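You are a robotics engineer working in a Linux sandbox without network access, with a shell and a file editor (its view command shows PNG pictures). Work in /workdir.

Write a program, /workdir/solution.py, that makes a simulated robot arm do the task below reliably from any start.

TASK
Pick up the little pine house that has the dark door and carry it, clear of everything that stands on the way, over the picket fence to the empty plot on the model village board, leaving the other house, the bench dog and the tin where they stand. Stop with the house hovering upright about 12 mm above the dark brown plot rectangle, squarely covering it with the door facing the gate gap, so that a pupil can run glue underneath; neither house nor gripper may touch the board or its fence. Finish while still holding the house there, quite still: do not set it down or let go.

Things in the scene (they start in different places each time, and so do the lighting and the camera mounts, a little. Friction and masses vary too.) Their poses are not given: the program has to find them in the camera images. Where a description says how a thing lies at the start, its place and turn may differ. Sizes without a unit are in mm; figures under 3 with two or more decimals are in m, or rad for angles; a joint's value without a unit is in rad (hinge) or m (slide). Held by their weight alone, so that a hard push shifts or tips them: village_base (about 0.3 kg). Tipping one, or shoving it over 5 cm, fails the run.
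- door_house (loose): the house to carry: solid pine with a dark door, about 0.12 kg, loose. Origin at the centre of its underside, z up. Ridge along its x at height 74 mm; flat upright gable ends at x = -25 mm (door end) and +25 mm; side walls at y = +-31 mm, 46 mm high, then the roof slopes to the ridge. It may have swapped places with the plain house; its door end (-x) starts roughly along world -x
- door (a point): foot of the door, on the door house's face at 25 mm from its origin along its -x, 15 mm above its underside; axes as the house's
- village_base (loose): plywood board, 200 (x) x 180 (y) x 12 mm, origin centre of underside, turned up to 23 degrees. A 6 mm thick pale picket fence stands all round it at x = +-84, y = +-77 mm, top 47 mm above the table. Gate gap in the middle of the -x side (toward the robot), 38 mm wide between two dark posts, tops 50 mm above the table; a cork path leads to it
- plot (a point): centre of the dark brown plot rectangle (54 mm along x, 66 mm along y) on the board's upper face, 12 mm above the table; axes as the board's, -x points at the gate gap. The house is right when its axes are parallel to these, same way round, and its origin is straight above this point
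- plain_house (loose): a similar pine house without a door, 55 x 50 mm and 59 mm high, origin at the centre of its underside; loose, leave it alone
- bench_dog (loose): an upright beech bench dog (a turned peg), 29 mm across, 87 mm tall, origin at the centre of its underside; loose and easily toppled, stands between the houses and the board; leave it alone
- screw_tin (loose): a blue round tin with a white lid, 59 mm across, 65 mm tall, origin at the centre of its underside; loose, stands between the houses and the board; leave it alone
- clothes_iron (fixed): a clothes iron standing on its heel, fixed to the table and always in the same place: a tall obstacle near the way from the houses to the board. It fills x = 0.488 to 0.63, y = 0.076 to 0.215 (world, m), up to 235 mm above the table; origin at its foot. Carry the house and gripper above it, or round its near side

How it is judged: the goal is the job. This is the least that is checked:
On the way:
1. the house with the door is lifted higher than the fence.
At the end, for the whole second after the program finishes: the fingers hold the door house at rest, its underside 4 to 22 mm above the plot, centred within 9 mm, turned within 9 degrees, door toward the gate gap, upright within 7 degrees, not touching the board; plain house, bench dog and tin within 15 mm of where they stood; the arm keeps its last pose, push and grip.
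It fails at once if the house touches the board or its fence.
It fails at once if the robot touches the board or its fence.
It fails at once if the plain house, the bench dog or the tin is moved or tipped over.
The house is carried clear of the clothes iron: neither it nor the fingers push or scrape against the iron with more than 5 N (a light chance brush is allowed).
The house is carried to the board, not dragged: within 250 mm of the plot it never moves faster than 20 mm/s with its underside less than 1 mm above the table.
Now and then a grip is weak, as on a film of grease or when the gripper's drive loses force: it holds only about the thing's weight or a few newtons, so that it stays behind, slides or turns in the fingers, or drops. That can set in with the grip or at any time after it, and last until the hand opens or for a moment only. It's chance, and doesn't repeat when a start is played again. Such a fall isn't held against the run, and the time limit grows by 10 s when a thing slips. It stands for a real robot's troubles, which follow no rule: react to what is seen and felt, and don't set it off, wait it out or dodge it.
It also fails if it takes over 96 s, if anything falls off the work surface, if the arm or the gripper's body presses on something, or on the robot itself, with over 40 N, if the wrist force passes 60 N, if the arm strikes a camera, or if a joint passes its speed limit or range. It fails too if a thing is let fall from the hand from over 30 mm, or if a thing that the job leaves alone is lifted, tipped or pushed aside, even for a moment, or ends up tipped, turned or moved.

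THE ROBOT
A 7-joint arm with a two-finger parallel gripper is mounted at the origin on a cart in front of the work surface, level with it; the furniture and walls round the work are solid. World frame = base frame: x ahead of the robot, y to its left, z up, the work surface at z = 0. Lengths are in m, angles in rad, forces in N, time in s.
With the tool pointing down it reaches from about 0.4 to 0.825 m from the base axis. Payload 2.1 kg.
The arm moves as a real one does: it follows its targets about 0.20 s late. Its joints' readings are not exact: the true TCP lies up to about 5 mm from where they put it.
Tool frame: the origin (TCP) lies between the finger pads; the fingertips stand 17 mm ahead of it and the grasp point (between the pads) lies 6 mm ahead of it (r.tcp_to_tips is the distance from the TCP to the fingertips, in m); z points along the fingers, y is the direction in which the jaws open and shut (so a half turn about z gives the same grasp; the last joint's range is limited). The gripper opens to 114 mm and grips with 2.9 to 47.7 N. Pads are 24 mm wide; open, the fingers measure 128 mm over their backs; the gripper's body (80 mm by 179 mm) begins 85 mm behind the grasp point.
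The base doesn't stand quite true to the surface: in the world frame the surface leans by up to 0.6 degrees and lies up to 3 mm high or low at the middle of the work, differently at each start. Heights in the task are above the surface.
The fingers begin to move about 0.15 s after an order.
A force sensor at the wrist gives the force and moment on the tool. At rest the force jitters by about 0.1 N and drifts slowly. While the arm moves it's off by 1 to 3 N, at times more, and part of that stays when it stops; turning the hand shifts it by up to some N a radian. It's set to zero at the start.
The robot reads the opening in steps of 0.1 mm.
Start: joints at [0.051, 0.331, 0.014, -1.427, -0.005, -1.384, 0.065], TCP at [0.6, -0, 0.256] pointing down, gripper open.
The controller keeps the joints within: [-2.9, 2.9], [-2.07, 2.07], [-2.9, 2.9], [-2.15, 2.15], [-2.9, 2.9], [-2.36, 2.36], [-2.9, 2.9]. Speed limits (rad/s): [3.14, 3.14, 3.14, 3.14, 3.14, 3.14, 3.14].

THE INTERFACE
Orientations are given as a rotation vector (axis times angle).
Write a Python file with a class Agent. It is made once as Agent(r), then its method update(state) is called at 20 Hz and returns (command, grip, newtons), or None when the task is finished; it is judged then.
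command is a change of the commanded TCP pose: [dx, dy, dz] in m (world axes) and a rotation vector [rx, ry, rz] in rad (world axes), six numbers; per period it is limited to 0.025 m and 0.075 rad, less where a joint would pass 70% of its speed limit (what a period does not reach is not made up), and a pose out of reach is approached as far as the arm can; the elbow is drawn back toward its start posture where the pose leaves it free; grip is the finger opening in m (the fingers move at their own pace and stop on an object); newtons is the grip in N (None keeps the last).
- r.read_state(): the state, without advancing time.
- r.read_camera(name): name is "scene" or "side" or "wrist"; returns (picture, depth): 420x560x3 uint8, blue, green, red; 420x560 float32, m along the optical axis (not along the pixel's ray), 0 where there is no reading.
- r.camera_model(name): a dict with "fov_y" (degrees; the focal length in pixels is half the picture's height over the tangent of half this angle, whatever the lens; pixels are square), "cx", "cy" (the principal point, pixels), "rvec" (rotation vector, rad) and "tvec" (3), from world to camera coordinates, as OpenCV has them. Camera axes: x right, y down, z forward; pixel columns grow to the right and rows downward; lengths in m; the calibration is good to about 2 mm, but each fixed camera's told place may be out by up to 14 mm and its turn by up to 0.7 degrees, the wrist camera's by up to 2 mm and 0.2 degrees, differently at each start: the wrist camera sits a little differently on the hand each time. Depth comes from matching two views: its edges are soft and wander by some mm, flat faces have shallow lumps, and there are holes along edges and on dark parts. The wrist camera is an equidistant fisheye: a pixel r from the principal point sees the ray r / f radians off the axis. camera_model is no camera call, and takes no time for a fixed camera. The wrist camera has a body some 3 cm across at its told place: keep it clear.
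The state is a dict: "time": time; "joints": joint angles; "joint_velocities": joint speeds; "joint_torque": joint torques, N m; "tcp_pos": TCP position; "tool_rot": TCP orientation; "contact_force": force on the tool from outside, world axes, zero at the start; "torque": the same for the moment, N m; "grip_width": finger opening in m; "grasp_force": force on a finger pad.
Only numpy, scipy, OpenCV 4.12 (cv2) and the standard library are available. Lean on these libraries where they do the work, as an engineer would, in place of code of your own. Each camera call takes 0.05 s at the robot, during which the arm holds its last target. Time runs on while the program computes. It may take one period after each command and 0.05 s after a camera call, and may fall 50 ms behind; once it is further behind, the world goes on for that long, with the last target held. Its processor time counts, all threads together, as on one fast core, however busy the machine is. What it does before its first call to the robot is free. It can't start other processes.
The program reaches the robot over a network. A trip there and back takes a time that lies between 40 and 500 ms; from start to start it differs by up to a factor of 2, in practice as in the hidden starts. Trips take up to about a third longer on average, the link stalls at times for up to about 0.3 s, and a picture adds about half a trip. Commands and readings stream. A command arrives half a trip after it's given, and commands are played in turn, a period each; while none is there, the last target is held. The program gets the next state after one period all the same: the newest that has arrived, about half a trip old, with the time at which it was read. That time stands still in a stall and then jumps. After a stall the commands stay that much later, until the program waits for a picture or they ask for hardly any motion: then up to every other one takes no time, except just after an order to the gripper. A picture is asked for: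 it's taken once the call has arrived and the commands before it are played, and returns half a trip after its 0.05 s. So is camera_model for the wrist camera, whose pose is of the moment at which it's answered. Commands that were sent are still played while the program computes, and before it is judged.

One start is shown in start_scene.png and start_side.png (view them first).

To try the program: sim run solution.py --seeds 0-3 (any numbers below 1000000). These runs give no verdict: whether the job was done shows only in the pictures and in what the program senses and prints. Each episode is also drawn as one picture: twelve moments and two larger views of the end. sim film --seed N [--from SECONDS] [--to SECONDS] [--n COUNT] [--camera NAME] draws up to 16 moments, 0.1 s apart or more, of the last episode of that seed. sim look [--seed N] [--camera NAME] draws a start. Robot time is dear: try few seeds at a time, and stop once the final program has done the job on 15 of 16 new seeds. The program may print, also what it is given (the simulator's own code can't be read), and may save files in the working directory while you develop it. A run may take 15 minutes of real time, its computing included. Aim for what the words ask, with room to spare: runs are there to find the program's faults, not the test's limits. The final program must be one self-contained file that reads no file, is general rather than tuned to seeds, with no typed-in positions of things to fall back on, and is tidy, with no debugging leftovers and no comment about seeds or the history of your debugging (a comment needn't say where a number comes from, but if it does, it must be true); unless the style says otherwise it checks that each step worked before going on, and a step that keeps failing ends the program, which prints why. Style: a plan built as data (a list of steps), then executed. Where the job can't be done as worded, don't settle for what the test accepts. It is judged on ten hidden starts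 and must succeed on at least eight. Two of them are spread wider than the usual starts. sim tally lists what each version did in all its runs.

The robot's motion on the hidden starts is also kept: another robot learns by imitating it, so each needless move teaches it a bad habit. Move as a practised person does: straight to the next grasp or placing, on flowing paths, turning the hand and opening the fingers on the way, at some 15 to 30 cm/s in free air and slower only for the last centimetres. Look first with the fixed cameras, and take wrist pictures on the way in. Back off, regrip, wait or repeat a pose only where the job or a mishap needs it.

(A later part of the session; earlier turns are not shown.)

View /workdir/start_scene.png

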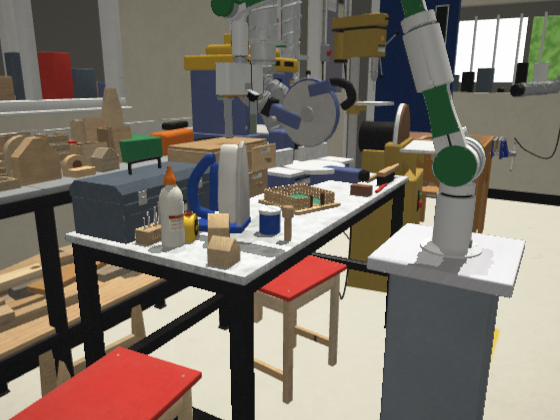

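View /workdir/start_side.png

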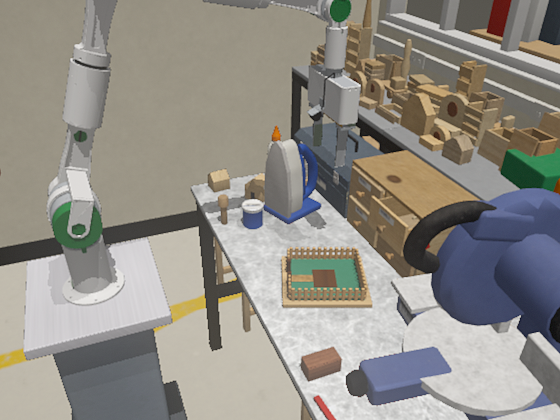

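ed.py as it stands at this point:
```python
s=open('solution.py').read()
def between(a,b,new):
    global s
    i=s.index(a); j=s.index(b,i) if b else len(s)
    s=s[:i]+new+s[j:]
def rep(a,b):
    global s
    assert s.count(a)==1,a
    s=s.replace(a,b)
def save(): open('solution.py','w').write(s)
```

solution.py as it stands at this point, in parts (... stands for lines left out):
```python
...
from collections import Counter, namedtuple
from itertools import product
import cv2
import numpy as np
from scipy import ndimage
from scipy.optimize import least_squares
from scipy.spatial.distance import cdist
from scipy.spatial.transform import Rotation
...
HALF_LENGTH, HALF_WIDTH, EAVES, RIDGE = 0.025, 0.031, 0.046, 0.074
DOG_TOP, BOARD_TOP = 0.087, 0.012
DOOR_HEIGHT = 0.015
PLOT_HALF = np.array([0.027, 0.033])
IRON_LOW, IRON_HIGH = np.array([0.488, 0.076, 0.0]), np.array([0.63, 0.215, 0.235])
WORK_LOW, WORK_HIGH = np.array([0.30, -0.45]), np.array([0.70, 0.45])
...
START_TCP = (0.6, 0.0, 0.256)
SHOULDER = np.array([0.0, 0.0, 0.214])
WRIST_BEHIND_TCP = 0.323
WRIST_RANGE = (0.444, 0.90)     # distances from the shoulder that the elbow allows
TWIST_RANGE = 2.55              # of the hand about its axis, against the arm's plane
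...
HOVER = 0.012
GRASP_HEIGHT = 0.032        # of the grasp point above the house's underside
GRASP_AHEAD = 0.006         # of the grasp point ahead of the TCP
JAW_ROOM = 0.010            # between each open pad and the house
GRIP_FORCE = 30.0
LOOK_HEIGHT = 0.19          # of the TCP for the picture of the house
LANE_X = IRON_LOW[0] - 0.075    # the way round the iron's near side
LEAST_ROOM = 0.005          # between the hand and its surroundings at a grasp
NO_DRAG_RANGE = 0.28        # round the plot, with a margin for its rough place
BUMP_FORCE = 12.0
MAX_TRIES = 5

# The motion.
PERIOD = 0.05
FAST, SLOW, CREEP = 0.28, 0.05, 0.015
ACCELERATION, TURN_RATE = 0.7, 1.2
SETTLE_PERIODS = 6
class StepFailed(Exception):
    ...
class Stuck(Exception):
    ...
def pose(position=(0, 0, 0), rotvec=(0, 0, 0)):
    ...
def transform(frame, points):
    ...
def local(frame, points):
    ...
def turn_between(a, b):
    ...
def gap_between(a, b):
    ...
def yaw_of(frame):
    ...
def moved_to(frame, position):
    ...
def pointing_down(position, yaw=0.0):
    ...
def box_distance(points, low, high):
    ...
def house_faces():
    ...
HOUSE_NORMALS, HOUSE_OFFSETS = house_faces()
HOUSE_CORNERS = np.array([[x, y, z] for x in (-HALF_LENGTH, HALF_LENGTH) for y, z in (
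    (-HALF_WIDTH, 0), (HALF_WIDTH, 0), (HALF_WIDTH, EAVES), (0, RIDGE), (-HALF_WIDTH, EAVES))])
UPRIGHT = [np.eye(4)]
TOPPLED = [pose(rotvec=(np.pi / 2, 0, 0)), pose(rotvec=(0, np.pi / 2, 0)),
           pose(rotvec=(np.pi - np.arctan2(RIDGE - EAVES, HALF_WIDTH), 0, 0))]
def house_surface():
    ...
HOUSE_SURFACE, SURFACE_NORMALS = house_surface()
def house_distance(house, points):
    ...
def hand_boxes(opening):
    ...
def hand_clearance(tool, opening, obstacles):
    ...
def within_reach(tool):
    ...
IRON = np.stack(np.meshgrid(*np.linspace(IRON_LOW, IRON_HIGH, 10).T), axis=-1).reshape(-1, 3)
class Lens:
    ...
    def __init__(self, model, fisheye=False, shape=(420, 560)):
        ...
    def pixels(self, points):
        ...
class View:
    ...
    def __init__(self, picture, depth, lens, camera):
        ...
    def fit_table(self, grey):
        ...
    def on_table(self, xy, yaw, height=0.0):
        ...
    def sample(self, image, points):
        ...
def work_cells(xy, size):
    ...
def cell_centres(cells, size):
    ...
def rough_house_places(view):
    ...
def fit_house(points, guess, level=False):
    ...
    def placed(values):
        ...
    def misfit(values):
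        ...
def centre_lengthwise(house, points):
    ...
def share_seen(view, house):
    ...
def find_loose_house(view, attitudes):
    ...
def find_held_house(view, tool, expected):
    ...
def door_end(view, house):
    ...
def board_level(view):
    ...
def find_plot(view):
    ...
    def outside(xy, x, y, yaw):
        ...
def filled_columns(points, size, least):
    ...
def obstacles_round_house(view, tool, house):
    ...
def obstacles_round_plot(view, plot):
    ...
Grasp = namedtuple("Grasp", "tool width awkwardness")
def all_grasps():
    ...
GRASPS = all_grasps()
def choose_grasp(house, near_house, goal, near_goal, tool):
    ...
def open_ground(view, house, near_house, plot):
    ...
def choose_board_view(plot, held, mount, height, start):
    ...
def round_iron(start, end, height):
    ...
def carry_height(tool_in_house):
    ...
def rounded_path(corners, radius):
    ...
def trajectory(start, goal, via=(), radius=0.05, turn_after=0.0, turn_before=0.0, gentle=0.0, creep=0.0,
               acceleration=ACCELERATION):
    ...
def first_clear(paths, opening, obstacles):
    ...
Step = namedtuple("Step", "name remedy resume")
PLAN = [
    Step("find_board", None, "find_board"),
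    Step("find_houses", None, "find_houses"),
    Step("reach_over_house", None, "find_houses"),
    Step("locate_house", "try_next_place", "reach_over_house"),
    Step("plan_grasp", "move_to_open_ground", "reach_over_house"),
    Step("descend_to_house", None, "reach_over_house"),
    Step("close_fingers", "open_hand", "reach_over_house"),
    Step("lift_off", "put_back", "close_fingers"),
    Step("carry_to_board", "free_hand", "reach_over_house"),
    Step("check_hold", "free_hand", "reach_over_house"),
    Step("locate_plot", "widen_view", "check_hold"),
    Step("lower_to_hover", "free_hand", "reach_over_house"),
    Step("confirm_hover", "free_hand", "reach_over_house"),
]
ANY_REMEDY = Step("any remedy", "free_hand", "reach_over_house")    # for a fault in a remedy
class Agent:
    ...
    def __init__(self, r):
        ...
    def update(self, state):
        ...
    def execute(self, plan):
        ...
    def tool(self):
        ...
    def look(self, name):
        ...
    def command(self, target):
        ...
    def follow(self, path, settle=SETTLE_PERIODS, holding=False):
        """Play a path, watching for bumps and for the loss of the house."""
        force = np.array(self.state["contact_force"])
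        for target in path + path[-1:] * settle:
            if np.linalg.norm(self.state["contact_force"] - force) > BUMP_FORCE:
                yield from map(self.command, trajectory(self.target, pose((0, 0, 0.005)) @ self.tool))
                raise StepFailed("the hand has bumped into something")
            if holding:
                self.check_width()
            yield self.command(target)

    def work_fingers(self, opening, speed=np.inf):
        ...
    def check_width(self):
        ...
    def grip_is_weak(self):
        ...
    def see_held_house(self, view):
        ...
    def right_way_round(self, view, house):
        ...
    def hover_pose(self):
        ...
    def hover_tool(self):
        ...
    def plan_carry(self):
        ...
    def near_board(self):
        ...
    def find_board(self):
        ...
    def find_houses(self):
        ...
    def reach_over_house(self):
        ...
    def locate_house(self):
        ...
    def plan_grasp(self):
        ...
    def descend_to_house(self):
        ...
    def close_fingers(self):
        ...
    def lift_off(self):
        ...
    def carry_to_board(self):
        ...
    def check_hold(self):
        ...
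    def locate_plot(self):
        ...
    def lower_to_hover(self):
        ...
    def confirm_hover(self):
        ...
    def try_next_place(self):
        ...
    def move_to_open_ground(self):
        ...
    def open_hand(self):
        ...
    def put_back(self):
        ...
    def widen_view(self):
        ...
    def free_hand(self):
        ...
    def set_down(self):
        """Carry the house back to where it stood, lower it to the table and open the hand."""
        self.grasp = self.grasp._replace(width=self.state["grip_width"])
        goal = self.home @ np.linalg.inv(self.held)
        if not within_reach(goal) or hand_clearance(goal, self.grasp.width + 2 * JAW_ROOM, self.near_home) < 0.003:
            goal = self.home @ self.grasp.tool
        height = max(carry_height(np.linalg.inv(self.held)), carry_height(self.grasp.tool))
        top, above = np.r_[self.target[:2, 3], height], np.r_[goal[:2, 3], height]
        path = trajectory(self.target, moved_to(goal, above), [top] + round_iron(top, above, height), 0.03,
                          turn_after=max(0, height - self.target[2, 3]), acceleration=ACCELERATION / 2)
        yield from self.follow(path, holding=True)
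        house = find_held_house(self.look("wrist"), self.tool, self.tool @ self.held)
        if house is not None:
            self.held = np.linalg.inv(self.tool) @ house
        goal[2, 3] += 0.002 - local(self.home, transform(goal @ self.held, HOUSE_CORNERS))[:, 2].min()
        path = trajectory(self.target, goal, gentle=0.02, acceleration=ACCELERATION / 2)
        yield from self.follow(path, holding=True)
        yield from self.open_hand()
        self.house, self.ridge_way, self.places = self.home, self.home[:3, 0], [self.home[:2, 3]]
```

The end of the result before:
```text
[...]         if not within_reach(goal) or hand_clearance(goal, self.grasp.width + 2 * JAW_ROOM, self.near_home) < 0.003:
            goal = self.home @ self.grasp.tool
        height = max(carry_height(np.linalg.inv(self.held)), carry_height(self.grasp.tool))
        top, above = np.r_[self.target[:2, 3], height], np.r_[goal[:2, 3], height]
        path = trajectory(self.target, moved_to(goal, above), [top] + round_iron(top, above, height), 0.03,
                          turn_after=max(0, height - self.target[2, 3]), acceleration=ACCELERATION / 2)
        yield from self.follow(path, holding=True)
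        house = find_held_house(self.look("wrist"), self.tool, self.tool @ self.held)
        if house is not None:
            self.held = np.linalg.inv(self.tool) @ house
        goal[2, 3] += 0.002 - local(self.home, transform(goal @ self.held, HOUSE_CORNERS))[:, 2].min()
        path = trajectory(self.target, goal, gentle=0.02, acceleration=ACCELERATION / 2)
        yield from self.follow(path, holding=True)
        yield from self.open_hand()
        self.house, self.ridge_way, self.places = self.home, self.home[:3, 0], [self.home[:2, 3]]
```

```bash
cd /workdir; python3 - <<'E'
from ed import *
rep('''        force = np.array(self.state["contact_force"])
''','''        limit = max(BUMP_FORCE, np.linalg.norm(self.state["contact_force"]) + BUMP_FORCE / 2)
''')
rep('''np.linalg.norm(self.state["contact_force"] - force) > BUMP_FORCE''','''np.linalg.norm(self.state["contact_force"]) > limit''')
rep("BUMP_FORCE = 12.0","BUMP_FORCE = 14.0")
rep("Carry the house back to where it stood, lower","Carry the house to its free place, lower")
save()
E
sed -n '1,/^# -* the agent/p' solution.py
```

```text
"""Carry the pine house with the door over the fence and hold it above its plot.

The fixed cameras give the rough places of the house and the plot. A wrist picture
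over the house gives its pose and the room round it; another over the board gives the
plot and how the house sits in the fingers. Poses are 4x4 matrices; units are m, rad, s.
"""
from collections import Counter, namedtuple
from itertools import product

import cv2
import numpy as np
from scipy import ndimage
from scipy.optimize import least_squares
from scipy.spatial.distance import cdist
from scipy.spatial.transform import Rotation

# The things.
HALF_LENGTH, HALF_WIDTH, EAVES, RIDGE = 0.025, 0.031, 0.046, 0.074
DOG_TOP, BOARD_TOP = 0.087, 0.012
DOOR_HEIGHT = 0.015
PLOT_HALF = np.array([0.027, 0.033])
IRON_LOW, IRON_HIGH = np.array([0.488, 0.076, 0.0]), np.array([0.63, 0.215, 0.235])
WORK_LOW, WORK_HIGH = np.array([0.30, -0.45]), np.array([0.70, 0.45])

# The arm; its lengths are fitted to its joint and TCP readings.
START_TCP = (0.6, 0.0, 0.256)
SHOULDER = np.array([0.0, 0.0, 0.214])
WRIST_BEHIND_TCP = 0.323
WRIST_RANGE = (0.444, 0.90)     # distances from the shoulder that the elbow allows
TWIST_RANGE = 2.55              # of the hand about its axis, against the arm's plane

# The job.
HOVER = 0.012
GRASP_HEIGHT = 0.032        # of the grasp point above the house's underside
GRASP_AHEAD = 0.006         # of the grasp point ahead of the TCP
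JAW_ROOM = 0.010            # between each open pad and the house
GRIP_FORCE = 30.0
LOOK_HEIGHT = 0.19          # of the TCP for the picture of the house
LANE_X = IRON_LOW[0] - 0.075    # the way round the iron's near side
LEAST_ROOM = 0.005          # between the hand and its surroundings at a grasp
NO_DRAG_RANGE = 0.28        # round the plot, with a margin for its rough place
BUMP_FORCE = 14.0
MAX_TRIES = 5

# The motion.
PERIOD = 0.05
FAST, SLOW, CREEP = 0.28, 0.05, 0.015
ACCELERATION, TURN_RATE = 0.7, 1.2
SETTLE_PERIODS = 6


class StepFailed(Exception):
    """A step did not work; the plan says where to take it up again."""


class Stuck(Exception):
    """There is no way left to do the job."""


# ---------------------------------------------------------------- geometry

def pose(position=(0, 0, 0), rotvec=(0, 0, 0)):
    matrix = np.eye(4)
    matrix[:3, :3] = Rotation.from_rotvec(rotvec).as_matrix()
    matrix[:3, 3] = position
    return matrix


def transform(frame, points):
    return points @ frame[:3, :3].T + frame[:3, 3]


def local(frame, points):
    return (points - frame[:3, 3]) @ frame[:3, :3]


def turn_between(a, b):
    """The rotation vector, in world axes, that turns pose a into pose b."""
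    return Rotation.from_matrix(b[:3, :3] @ a[:3, :3].T).as_rotvec()


def gap_between(a, b):
    """The distance and the angle between two poses."""
    return np.linalg.norm(b[:3, 3] - a[:3, 3]), np.linalg.norm(turn_between(a, b))


def yaw_of(frame):
    return np.arctan2(frame[1, 0], frame[0, 0])


def moved_to(frame, position):
    result = frame.copy()
    result[:3, 3] = position
    return result


def pointing_down(position, yaw=0.0):
    return pose(position, (0, 0, yaw)) @ pose(rotvec=(np.pi, 0, 0))


def box_distance(points, low, high):
    """Signed distance of points from an axis-aligned box."""
    beyond = np.maximum(low - points, points - high)
    return np.linalg.norm(np.maximum(beyond, 0), axis=-1) + np.minimum(beyond.max(axis=-1), 0)


def house_faces():
    """The outward normals and the offsets of the house's seven faces."""
    roof = np.array([0, RIDGE - EAVES, HALF_WIDTH]) / np.hypot(RIDGE - EAVES, HALF_WIDTH)
    normals = np.array([[1, 0, 0], [-1, 0, 0], [0, 1, 0], [0, -1, 0], [0, 0, -1],
                        roof, roof * [1, -1, 1]])
    return normals, np.array([HALF_LENGTH] * 2 + [HALF_WIDTH] * 2 + [0] + [roof[2] * RIDGE] * 2)


HOUSE_NORMALS, HOUSE_OFFSETS = house_faces()
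HOUSE_CORNERS = np.array([[x, y, z] for x in (-HALF_LENGTH, HALF_LENGTH) for y, z in (
    (-HALF_WIDTH, 0), (HALF_WIDTH, 0), (HALF_WIDTH, EAVES), (0, RIDGE), (-HALF_WIDTH, EAVES))])
UPRIGHT = [np.eye(4)]
TOPPLED = [pose(rotvec=(np.pi / 2, 0, 0)), pose(rotvec=(0, np.pi / 2, 0)),
           pose(rotvec=(np.pi - np.arctan2(RIDGE - EAVES, HALF_WIDTH), 0, 0))]


def house_surface():
    """Points spread over the house's faces, away from their edges, with their normals."""
    grid = np.mgrid[-0.03:0.03:11j, -0.035:0.035:13j, -0.005:0.075:15j].reshape(3, -1).T
    beyond = grid @ HOUSE_NORMALS.T - HOUSE_OFFSETS
    ranked = np.sort(beyond, axis=1)
    keep = (np.abs(ranked[:, -1]) < 0.003) & (ranked[:, -2] < -0.005)
    normals = HOUSE_NORMALS[beyond[keep].argmax(axis=1)]
    return grid[keep] - normals * ranked[keep, -1:], normals


HOUSE_SURFACE, SURFACE_NORMALS = house_surface()


def house_distance(house, points):
    """How far points lie outside (+) or inside (-) the faces of the house."""
    return (local(house, points) @ HOUSE_NORMALS.T - HOUSE_OFFSETS).max(axis=-1)


def hand_boxes(opening):
    """Boxes in the tool frame that hold the fingers, body, wrist and camera."""
    inner, outer = opening / 2, opening / 2 + 0.008
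    return np.array([[[-0.012, inner, -0.079], [0.012, outer, 0.017]],
                     [[-0.012, -outer, -0.079], [0.012, -inner, 0.017]],
                     [[-0.040, -0.090, -0.200], [0.040, 0.090, -0.079]],
                     [[-0.050, -0.050, -0.350], [0.050, 0.050, -0.200]],
                     [[0.040, -0.004, -0.182], [0.101, 0.031, -0.146]]])


def hand_clearance(tool, opening, obstacles):
    """The least distance of obstacle points from the hand; negative if they reach into it."""
    points = np.asfortranarray(local(tool, obstacles))
    return min(box_distance(points, low, high).min() for low, high in hand_boxes(opening))


def within_reach(tool):
    wrist = transform(tool, np.array([0, 0, -WRIST_BEHIND_TCP])) - SHOULDER
    return (WRIST_RANGE[0] < np.linalg.norm(wrist) < WRIST_RANGE[1]
            and abs(np.arctan2(wrist[1], wrist[0]) - yaw_of(tool)) < TWIST_RANGE)


IRON = np.stack(np.meshgrid(*np.linspace(IRON_LOW, IRON_HIGH, 10).T), axis=-1).reshape(-1, 3)


# ---------------------------------------------------------------- pictures

class Lens:
    """A camera's mapping between pixels and rays."""

    def __init__(self, model, fisheye=False, shape=(420, 560)):
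        self.focal = shape[0] / 2 / np.tan(np.radians(model["fov_y"]) / 2)
        self.centre = np.array([model["cx"], model["cy"]])
        self.fisheye = fisheye
        self.told_pose = np.linalg.inv(pose(model["tvec"], model["rvec"]))
        xy = (np.dstack(np.indices(shape)[::-1]) - self.centre) / self.focal
        if fisheye:
            angle = np.linalg.norm(xy, axis=2, keepdims=True) + 1e-9
            xy *= np.tan(angle) / angle
        self.rays = np.dstack([xy, np.ones(shape)]).astype(np.float32)

    def pixels(self, points):
        xy = points[..., :2] / points[..., 2:]
        if self.fisheye:
            radius = np.linalg.norm(xy, axis=-1, keepdims=True) + 1e-9
            xy = xy * np.arctan(radius) / radius
        return (xy * self.focal + self.centre).astype(np.float32)


class View:
    """A picture as world points with colour classes, and the table as it shows there."""

    def __init__(self, picture, depth, lens, camera):
        self.lens, self.camera, self.depth, self.red = lens, camera, depth, picture[..., 2]
        self.points = transform(camera.astype(np.float32), lens.rays * depth[..., None])
        hue, saturation, _ = cv2.split(cv2.cvtColor(picture, cv2.COLOR_BGR2HSV))
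        self.redness = np.log((self.red + np.float32(3)) / (picture[..., 1] + np.float32(3)))
        self.wood = (hue >= 7) & (hue <= 24) & (saturation >= 50) & (saturation < 190) & (depth > 0)
        step = cv2.morphologyEx(depth, cv2.MORPH_GRADIENT, np.ones((3, 3), np.uint8))
        self.solid = (depth > 0) & (step < 9 * depth / lens.focal + 0.002)    # not an edge's smear
        self.green = (hue >= 50) & (hue <= 90) & (saturation > 50) & (self.redness < -0.15)
        x, y = self.points[..., 0], self.points[..., 1]
        self.in_work = ((depth > 0) & (x > WORK_LOW[0]) & (x < WORK_HIGH[0])
                        & (y > WORK_LOW[1]) & (y < WORK_HIGH[1]))
        self.table = self.fit_table(self.in_work & (saturation < 50))
        self.height = local(self.table.astype(np.float32), self.points)[..., 2]

    def fit_table(self, grey):
        """A frame on the table's surface, with z along its normal."""
        points = self.points[grey & (np.abs(self.points[..., 2]) < 0.04)]
        if len(points) < 300:
            raise StepFailed("the table is not in view")
        points = points[::1 + len(points) // 3000].astype(float)
        terms = np.c_[points[:, :2], np.ones(len(points))]
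        plane = np.array([0, 0, np.median(points[:, 2])])
        for band in (0.012, 0.007, 0.004, 0.003):
            near = np.abs(terms @ plane - points[:, 2]) < band
            plane = np.linalg.lstsq(terms[near], points[near, 2], rcond=None)[0]
        return pose((0, 0, plane[2]), (plane[1], -plane[0], 0))

    def on_table(self, xy, yaw, height=0.0):
        return self.table @ pose((xy[0], xy[1], height), (0, 0, yaw))

    def sample(self, image, points):
        """The values of an image at the pixels where a grid of world points shows."""
        pixels = self.lens.pixels(local(self.camera, points))
        return cv2.remap(image.astype(np.float32), pixels, None, cv2.INTER_LINEAR)


def work_cells(xy, size):
    """The grid cells of points in the work area, and the shape of that grid."""
    shape = np.ceil((WORK_HIGH - WORK_LOW) / size).astype(int)
    cells = np.clip(((xy - WORK_LOW) / size).astype(int), 0, shape - 1)
    return tuple(cells.T), tuple(shape)


def cell_centres(cells, size):
    return WORK_LOW + (np.asarray(cells) + 0.5) * size


# ---------------------------------------------------------------- perception

def rough_house_places(view):
    """Likely places of the door house, best first: broad wood as tall as its roof."""
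    size = 0.005
    keep = view.wood & view.in_work & view.solid
    xy, height = local(view.table, view.points[keep])[:, :2], view.height[keep]
    vote = np.select([height > RIDGE + 0.004, height > EAVES, height > 0.02], [-4.0, 1.0, 0.3])
    vote[(xy[:, 1] < IRON_LOW[1]) | (xy[:, 0] > IRON_HIGH[0])] = 0     # the board's side, or behind
    cells, shape = work_cells(xy, size)
    votes = np.zeros(shape)
    np.add.at(votes, cells, vote * view.depth[keep] ** 2)
    votes = ndimage.gaussian_filter(votes, 0.018 / size)
    peaks = np.argwhere((votes == ndimage.maximum_filter(votes, 11)) & (votes > 0.15 * votes.max()))
    if votes.max() <= 0:
        raise StepFailed("no house is in view")
    places = cell_centres(sorted(peaks, key=lambda peak: -votes[tuple(peak)]), size)
    away = places - view.camera[:2, 3]      # the camera sees only the near faces
    return list(places + 0.015 * away / np.linalg.norm(away, axis=1, keepdims=True))


def fit_house(points, guess, level=False):
    """Fit the house's faces to points; return its pose and the share of points on them.

    With `level`, the house may turn only about the vertical.
    """
    points = points[::1 + len(points) // 700].astype(float)
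    middle = transform(guess, np.array([0, 0, GRASP_HEIGHT]))
    free = [0, 1, 2, 5] if level else [0, 1, 2, 3, 4, 5]

    def placed(values):
        change = np.zeros(6)
        change[free] = values
        return pose(middle + change[:3], change[3:] / HALF_WIDTH) @ pose(-middle) @ guess

    def misfit(values):
        return np.r_[house_distance(placed(values), points), 0.1 * values]

    values = np.zeros(len(free))
    for scale in (0.004, 0.001):
        values = least_squares(misfit, values, loss="cauchy", f_scale=scale, x_scale=0.01,
                               ftol=1e-3, max_nfev=15).x
    house = placed(values)
    return house, np.mean(np.abs(house_distance(house, points)) < 0.002)


def centre_lengthwise(house, points):
    """Shift the house along its ridge to the middle of the points on its long faces."""
    inside = local(house, points)
    beyond = inside @ HOUSE_NORMALS.T - HOUSE_OFFSETS
    along = inside[np.abs(beyond[:, 2:].max(axis=1)) < 0.002, 0]
    if len(along) < 50:
        return house
    low, high = np.percentile(along, [2, 98])
    return house @ pose(((low + high) / 2, 0, 0)) if high - low > 1.5 * HALF_LENGTH else house


def share_seen(view, house):
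    """The share of the house's camera-facing surface that the depth picture bears out."""
    points = transform(house, HOUSE_SURFACE)
    rays = view.camera[:3, 3] - points
    facing = np.sum(rays * (SURFACE_NORMALS @ house[:3, :3].T), axis=1) > 0.4 * np.linalg.norm(rays, axis=1)
    depth = view.sample(view.depth, points[None, facing])[0]
    return np.mean(np.abs(depth - local(view.camera, points[facing])[:, 2]) < 0.004)


def find_loose_house(view, attitudes):
    """The pose of the door house resting in one of some attitudes, up to a half turn; or None."""
    wood = view.wood & view.in_work & view.solid & (view.height > 0.022) & (view.depth > 0.1)
    count, labels = cv2.connectedComponents(wood.astype(np.uint8), connectivity=4)
    best, best_score = None, 0.65
    for label in np.flatnonzero(np.bincount(labels.ravel(), minlength=count)[1:] > 500) + 1:
        points = view.points[labels == label]
        flat = local(view.table, points).astype(np.float32)
        centre, sides, angle = cv2.minAreaRect(flat[:, :2].copy())
        top = np.percentile(flat[:, 2], 99)
        if min(sides) < 0.03 or max(sides) > 0.10:
            continue
        for attitude in attitudes:
            corners = transform(attitude, HOUSE_CORNERS)
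            low, high = corners.min(axis=0), corners.max(axis=0)
            floor = top - (high[2] - low[2])
            if not -0.007 < floor < BOARD_TOP + 0.005:
                continue
            resting = pose(-np.r_[(low + high)[:2] / 2, low[2]]) @ attitude
            guesses = [view.on_table(centre, yaw, floor) @ resting
                       for yaw in np.radians(angle + np.arange(0, 360, 15))]
            guess = min(guesses, key=lambda house: np.abs(house_distance(house, points[::10])).mean())
            house, share = fit_house(points, guess, level=True)
            house = centre_lengthwise(house, points)
            score = share * share_seen(view, house)
            if score > best_score:
                best, best_score = house, score
    return best


def find_held_house(view, tool, expected):
    """The house's pose in the fingers, or None if it is not there."""
    points = view.points[view.wood & view.solid & (view.height > BOARD_TOP + 0.008)]
    points = points[house_distance(expected, points) < 0.03]
    points = points[np.abs(local(tool, points)[:, 1]) < HALF_WIDTH + 0.006]
    if len(points) < 500:
        return None
    for swing in (0, 0.5, -0.5, 1.0, -1.0):
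        guess = tool @ pose(rotvec=(0, swing, 0)) @ np.linalg.inv(tool) @ expected
        house, share = fit_house(points, guess)
        if share > 0.8:
            return centre_lengthwise(house, points)
    return None


def door_end(view, house):
    """Which end of the house has the door, -1 or +1 along its x; 0 if the picture cannot tell."""
    for end in (-1, 1):
        gable = transform(house, np.array([[[end * HALF_LENGTH, y, DOOR_HEIGHT + z] for z in (-0.005, 0, 0.005)]
                                           for y in (-0.02, 0, 0.02)]))
        ray = view.camera[:3, 3] - gable[1, 1]
        hidden = local(view.camera, gable)[..., 2] - view.sample(view.depth, gable) > 0.03
        if end * house[:3, 0] @ ray < 0.17 * np.linalg.norm(ray) or hidden[::2].mean() > 0.3:
            continue
        left, middle, right = np.median(view.sample(view.red, gable), axis=1)
        if middle < 0.5 * min(left, right):
            return end
        if middle > 0.75 * min(left, right):
            return -end
    return 0


def board_level(view):
    """The place of the board's green field and its height above the table."""
    field = view.green & view.in_work & (np.abs(view.height - BOARD_TOP) < 0.012)
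    if field.sum() < 200:
        raise StepFailed("the board is not in view")
    return np.median(local(view.table, view.points[field]), axis=0)


def find_plot(view):
    """The plot's pose: a brown rectangle of known size with green round it."""
    size, reach, rim = 0.001, 110, 0.010
    field = board_level(view)
    offsets = np.dstack(np.mgrid[-reach:reach + 1, -reach:reach + 1]) * size
    grid = transform(view.table, np.dstack([offsets, np.zeros(offsets.shape[:2])]) + field)
    raised = (view.depth > 0) & (view.height > field[2] + 0.010)
    seen = view.sample(~ndimage.binary_dilation(raised, iterations=2), grid) > 0.99
    redness = view.sample(view.redness, grid)
    brown, green = seen & (redness > 0.12), seen & (redness < -0.12)

    def outside(xy, x, y, yaw):
        turned = (xy - [x, y]) @ pose(rotvec=(0, 0, yaw))[:2, :2]
        return (np.abs(turned) - PLOT_HALF).max(axis=-1)

    evidence = (brown.astype(np.float32) - green)[::2, ::2]
    window = offsets[reach - 56:reach + 57:2, reach - 56:reach + 57:2]
    matches = []
    for yaw in np.radians(np.arange(-40, 41, 5)):
        distance = outside(window, 0, 0, yaw)
        template = np.select([distance < 0, distance < rim], [1, -1.3]).astype(np.float32)
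        score = cv2.filter2D(evidence, -1, template, borderType=cv2.BORDER_CONSTANT)
        row, column = np.unravel_index(score.argmax(), score.shape)
        matches.append((score.max(), *offsets[2 * row, 2 * column], yaw))
    guess = max(matches)[1:]

    # The outline runs where the colour is half way between the plot's and the field's.
    inner = brown & (outside(offsets, *guess) < 0)
    if inner.sum() < 400:
        raise StepFailed("the plot is not in view")
    level = (np.median(redness[inner]) + np.median(redness[green])) / 2
    outline = cv2.morphologyEx((redness > level).astype(np.uint8), cv2.MORPH_GRADIENT,
                               cv2.getStructuringElement(cv2.MORPH_CROSS, (3, 3)))
    edge = offsets[(outline > 0) & seen & (np.abs(outside(offsets, *guess)) < 0.005)]
    if len(edge) < 100:
        raise StepFailed("the plot's outline is not in view")
    x, y, yaw = least_squares(lambda values: outside(edge, *values), guess, loss="cauchy",
                              f_scale=0.001, x_scale=[0.001, 0.001, 0.03]).x
    return view.on_table(field[:2] + [x, y], yaw, field[2])


def filled_columns(points, size, least):
    """Points that fill the space below the top of each grid cell holding enough points."""
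    cells, shape = work_cells(points[:, :2], size)
    tops, counts = np.zeros(shape), np.zeros(shape)
    np.maximum.at(tops, cells, points[:, 2])
    np.add.at(counts, cells, 1)
    cells = np.argwhere(counts >= least)
    tops = np.c_[cell_centres(cells, size), tops[tuple(cells.T)]]
    columns = np.vstack([tops - [0, 0, drop] for drop in np.arange(0, IRON_HIGH[2], 0.025)])
    return np.vstack([columns[columns[:, 2] > 0], IRON_LOW])


def obstacles_round_house(view, tool, house):
    """Points that fill everything standing near the house."""
    in_tool = np.abs(local(tool.astype(np.float32), view.points) - np.float32([0, 0, -0.1]))
    hand = (view.depth > 0) & (in_tool[..., 0] < 0.05) & (in_tool[..., 1] < 0.1) & (in_tool[..., 2] < 0.125)
    hand = cv2.dilate(hand.astype(np.uint8), np.ones((11, 11), np.uint8)) > 0
    points = view.points.copy()
    cut_off = view.height > 0.11        # what is tall and runs out of the picture may be taller still
    cut_off[20:-20, 20:-20] = False
    points[cut_off, 2] = IRON_HIGH[2]
    points = points[view.in_work & view.solid & (view.height > 0.016) & (view.depth > 0.1) & ~hand]
    points = points[(house_distance(house, points) > 0.008)
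                    & (np.linalg.norm(points[:, :2] - house[:2, 3], axis=1) < 0.25)]
    return filled_columns(points, 0.005, 4)


def obstacles_round_plot(view, plot):
    """Points that fill the iron and whatever else near the plot is taller than the fence."""
    points = view.points[view.in_work & view.solid & (view.height > 0.06) & (view.height < 0.21)]
    points = points[np.linalg.norm(points[:, :2] - plot[:2, 3], axis=1) < 0.3]
    return np.vstack([filled_columns(points, 0.01, 3), IRON])


# ---------------------------------------------------------------- planning

# `tool` is the tool's pose in the house's frame; `awkwardness` is weighed against room, in m.
Grasp = namedtuple("Grasp", "tool width awkwardness")


def all_grasps():
    """Grasps across the side walls or the gables: upright or leaning, centred or a little off."""
    leans = (0, 0.1, -0.1, 0.2, -0.2, 0.4, -0.4, 0.6, -0.6, 0.8, -0.8)
    asides = (0, 0.009, -0.009, 0.017, -0.017)
    grasps = []
    for quarter, lean, aside, raised in product((0, 1, -1, 2), leans, asides, (0, 0.012)):
        on_gables = quarter % 2
        if on_gables or not raised:
            tool = (pointing_down((0, 0, GRASP_HEIGHT + raised), quarter * np.pi / 2)
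                    @ pose((aside, 0, 0), (0, lean, 0)) @ pose((0, 0, -GRASP_AHEAD)))
            grasps.append(Grasp(tool, 2 * (HALF_LENGTH if on_gables else HALF_WIDTH),
                                0.015 * abs(lean) + 30 * aside ** 2 + 0.1 * raised))
    return grasps


GRASPS = all_grasps()


def choose_grasp(house, near_house, goal, near_goal, tool):
    """The easiest grasp that is in reach, and has room, both at the house and at its goal."""
    ample, best, best_merit = 0.016, None, -np.inf
    picks = house @ np.array([grasp.tool for grasp in GRASPS])
    turns = Rotation.from_matrix(picks[:, :3, :3] @ tool[:3, :3].T).magnitude()
    efforts = 0.004 * turns + [grasp.awkwardness for grasp in GRASPS]
    for index in np.argsort(efforts):
        grasp, pick, effort = GRASPS[index], picks[index], efforts[index]
        place = goal @ grasp.tool
        if ample - effort < best_merit:
            break
        from_above = pick[2, 2] < -0.6 and abs(pick[2, 1]) < 0.3
        if not (from_above and within_reach(pick) and within_reach(place)
                and abs(yaw_of(pick) - yaw_of(place)) < 2.8):
            continue
        corners = round_iron(pick[:3, 3], place[:3, 3], carry_height(grasp.tool))
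        if not all(within_reach(moved_to(place, corner)) for corner in corners):
            continue
        room = min(ample, hand_clearance(pick, grasp.width + 2 * JAW_ROOM, near_house))
        if room - effort > best_merit:
            room = min(room, hand_clearance(place, grasp.width, near_goal) + 0.01)
        if room > LEAST_ROOM and room - effort > best_merit:
            best, best_merit = grasp, room - effort
    return best


def open_ground(view, house, near_house, plot):
    """Upright poses on bare table, away from the plot and from tall things, the nearest first."""
    disc = np.c_[np.mgrid[-1:1:9j, -1:1:9j].reshape(2, -1).T * 0.048, np.zeros(81)]
    disc = disc[np.linalg.norm(disc, axis=1) < 0.049]
    spots = house[:2, 3] + np.mgrid[-0.12:0.12:13j, -0.16:0.16:17j].reshape(2, -1).T
    discs = transform(view.table, np.c_[spots, np.zeros(len(spots))][:, None] + disc)
    bare = view.sample((view.depth > 0) & (np.abs(view.height) < 0.005), discs).mean(axis=1) > 0.93
    tall = near_house[near_house[:, 2] > DOG_TOP + 0.025, :2]
    spots = spots[bare & (np.linalg.norm(spots - plot[:2, 3], axis=1) > NO_DRAG_RANGE)
                  & (cdist(spots, tall).min(axis=1, initial=1.0) > 0.10)]
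    spots = spots[np.argsort(np.linalg.norm(spots - house[:2, 3], axis=1))][:12]
    yaws = sorted([yaw_of(house), 0.0, 0.6, -0.6, 1.2, -1.2], key=lambda yaw: abs(yaw - yaw_of(house)))
    poses = [view.on_table(spot, yaw) for yaw in yaws for spot in spots]
    return [spot for spot in poses if house_distance(spot, near_house).min() > 0.015]


def choose_board_view(plot, held, mount, height, start):
    """The tool pose, least out of the way, from which the plot shows past the held house."""
    over = plot @ np.linalg.inv(held)
    over[2, 3] = height
    spots = transform(plot, np.c_[np.mgrid[-1:1:5j, -1:1:5j].reshape(2, -1).T * PLOT_HALF, np.zeros(25)])
    shifts = np.c_[np.mgrid[-0.09:0.09:10j, -0.09:0.09:10j].reshape(2, -1).T, np.zeros(100)]
    places = over[:3, 3] + shifts
    detours = np.linalg.norm(places - start, axis=1) + 1.3 * np.linalg.norm(shifts, axis=1)
    for place in places[np.argsort(detours)]:
        tool = moved_to(over, place)
        rays = local(tool, spots) - mount[:3, 3]
        on_rays = mount[:3, 3] + rays * np.linspace(0.1, 0.9, 20)[:, None, None]
        in_picture = rays @ mount[:3, 2] > 0.86 * np.linalg.norm(rays, axis=1)
        seen = in_picture & (house_distance(held, on_rays).min(axis=0) > 0.002)
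        if (seen.mean() > 0.85 and within_reach(tool)
                and hand_clearance(moved_to(tool, place - [0, 0, 0.04]), 2 * HALF_WIDTH, IRON) > 0.01):
            return tool
    return over


def round_iron(start, end, height):
    """The corners, at a given height, of the way round the iron's near side."""
    low, high = IRON_LOW[1] - 0.03, IRON_HIGH[1] + 0.01
    corners = []
    for y in (low, high) if end[1] > start[1] else (high, low):
        if min(start[1], end[1]) < y < max(start[1], end[1]):
            if np.interp(y, *zip(*sorted([(start[1], start[0]), (end[1], end[0])]))) > LANE_X:
                corners.append(np.array([LANE_X, y, height]))
                start = corners[-1]
    return corners


def carry_height(tool_in_house):
    """A TCP height that keeps the house above the bench dog and the hand's body above the iron."""
    body = np.stack(np.meshgrid(*hand_boxes(0)[2].T), axis=-1).reshape(-1, 3)
    body_bottom = transform(tool_in_house, body)[:, 2].min()
    return tool_in_house[2, 3] + max(DOG_TOP + 0.04, IRON_HIGH[2] + 0.015 - body_bottom)


def rounded_path(corners, radius):
    """Closely spaced points along a polyline with rounded corners."""
    points, blend = [corners[0]], np.linspace(0, 1, 25)[:, None]
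    for before, corner, after in zip(corners, corners[1:], corners[2:]):
        ends = [corner + (other - corner) * min(0.5, radius / (np.linalg.norm(other - corner) + 1e-9))
                for other in (before, after)]
        points.extend((1 - blend) ** 2 * ends[0] + 2 * blend * (1 - blend) * corner + blend ** 2 * ends[1])
    points = np.array(points + [corners[-1]])
    along = np.r_[0, np.cumsum(np.linalg.norm(np.diff(points, axis=0), axis=1))]
    even = np.linspace(0, along[-1], 300)
    return np.column_stack([np.interp(even, along, axis) for axis in points.T]), along[-1]


def trajectory(start, goal, via=(), radius=0.05, turn_after=0.0, turn_before=0.0, gentle=0.0, creep=0.0,
               acceleration=ACCELERATION):
    """Poses, a period apart, of one flowing move.

    The hand turns only beyond `turn_after` from the path's start, or up to `turn_before` from
    its end. It creeps over the first stretch, `creep` long, and slows for the last, `gentle` long.
    """
    points, length = rounded_path([start[:3, 3], *via, goal[:3, 3]], radius)
    length = max(length, 1e-4)
    along = np.linspace(0, length, len(points))
    step = along[1]
    turn_after, turn_before = min(turn_after, 0.85 * length), min(turn_before, 0.85 * length)
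    turn = turn_between(start, goal)
    phase = np.clip((along - turn_after) / (length - turn_after - turn_before), 0, 1)
    turned = phase ** 2 * (3 - 2 * phase)
    bend = np.linalg.norm(np.gradient(np.gradient(points, step, axis=0), step, axis=0), axis=1)
    limit = np.minimum.reduce([np.select([along < creep, along > length - gentle], [CREEP, SLOW], FAST),
                               np.sqrt(1.5 * acceleration / (bend + 1e-6)),
                               TURN_RATE / (np.linalg.norm(turn) * np.gradient(turned, step) + 1e-6)])
    limit[[0, -1]] = 0
    speed = np.sqrt((limit ** 2 + 2 * acceleration * np.abs(along[:, None] - along)).min(axis=1))
    times = np.r_[0, np.cumsum(2 * step / (speed[1:] + speed[:-1]))]
    ticks = np.arange(-1, np.ceil(times[-1] / PERIOD) + 3) * PERIOD
    reached = np.convolve(np.interp(ticks, times, along), np.ones(3) / 3, "valid")
    return [moved_to(pose(rotvec=turn * np.interp(s, along, turned)) @ start,
                     [np.interp(s, along, axis) for axis in points.T]) for s in reached]


def first_clear(paths, opening, obstacles):
    """The first of some paths on which the hand has room, or else the roomiest."""
    best, best_room = None, -np.inf
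    for path in paths:
        rooms = [hand_clearance(tool, opening, obstacles) for tool in path[::3] + path[-1:]]
        if min(rooms) > min(0.012, rooms[0] - 0.001, rooms[-1] - 0.001):
            return path
        if min(rooms) > best_room:
            best, best_room = path, min(rooms)
    return best


# ---------------------------------------------------------------- the agent
```

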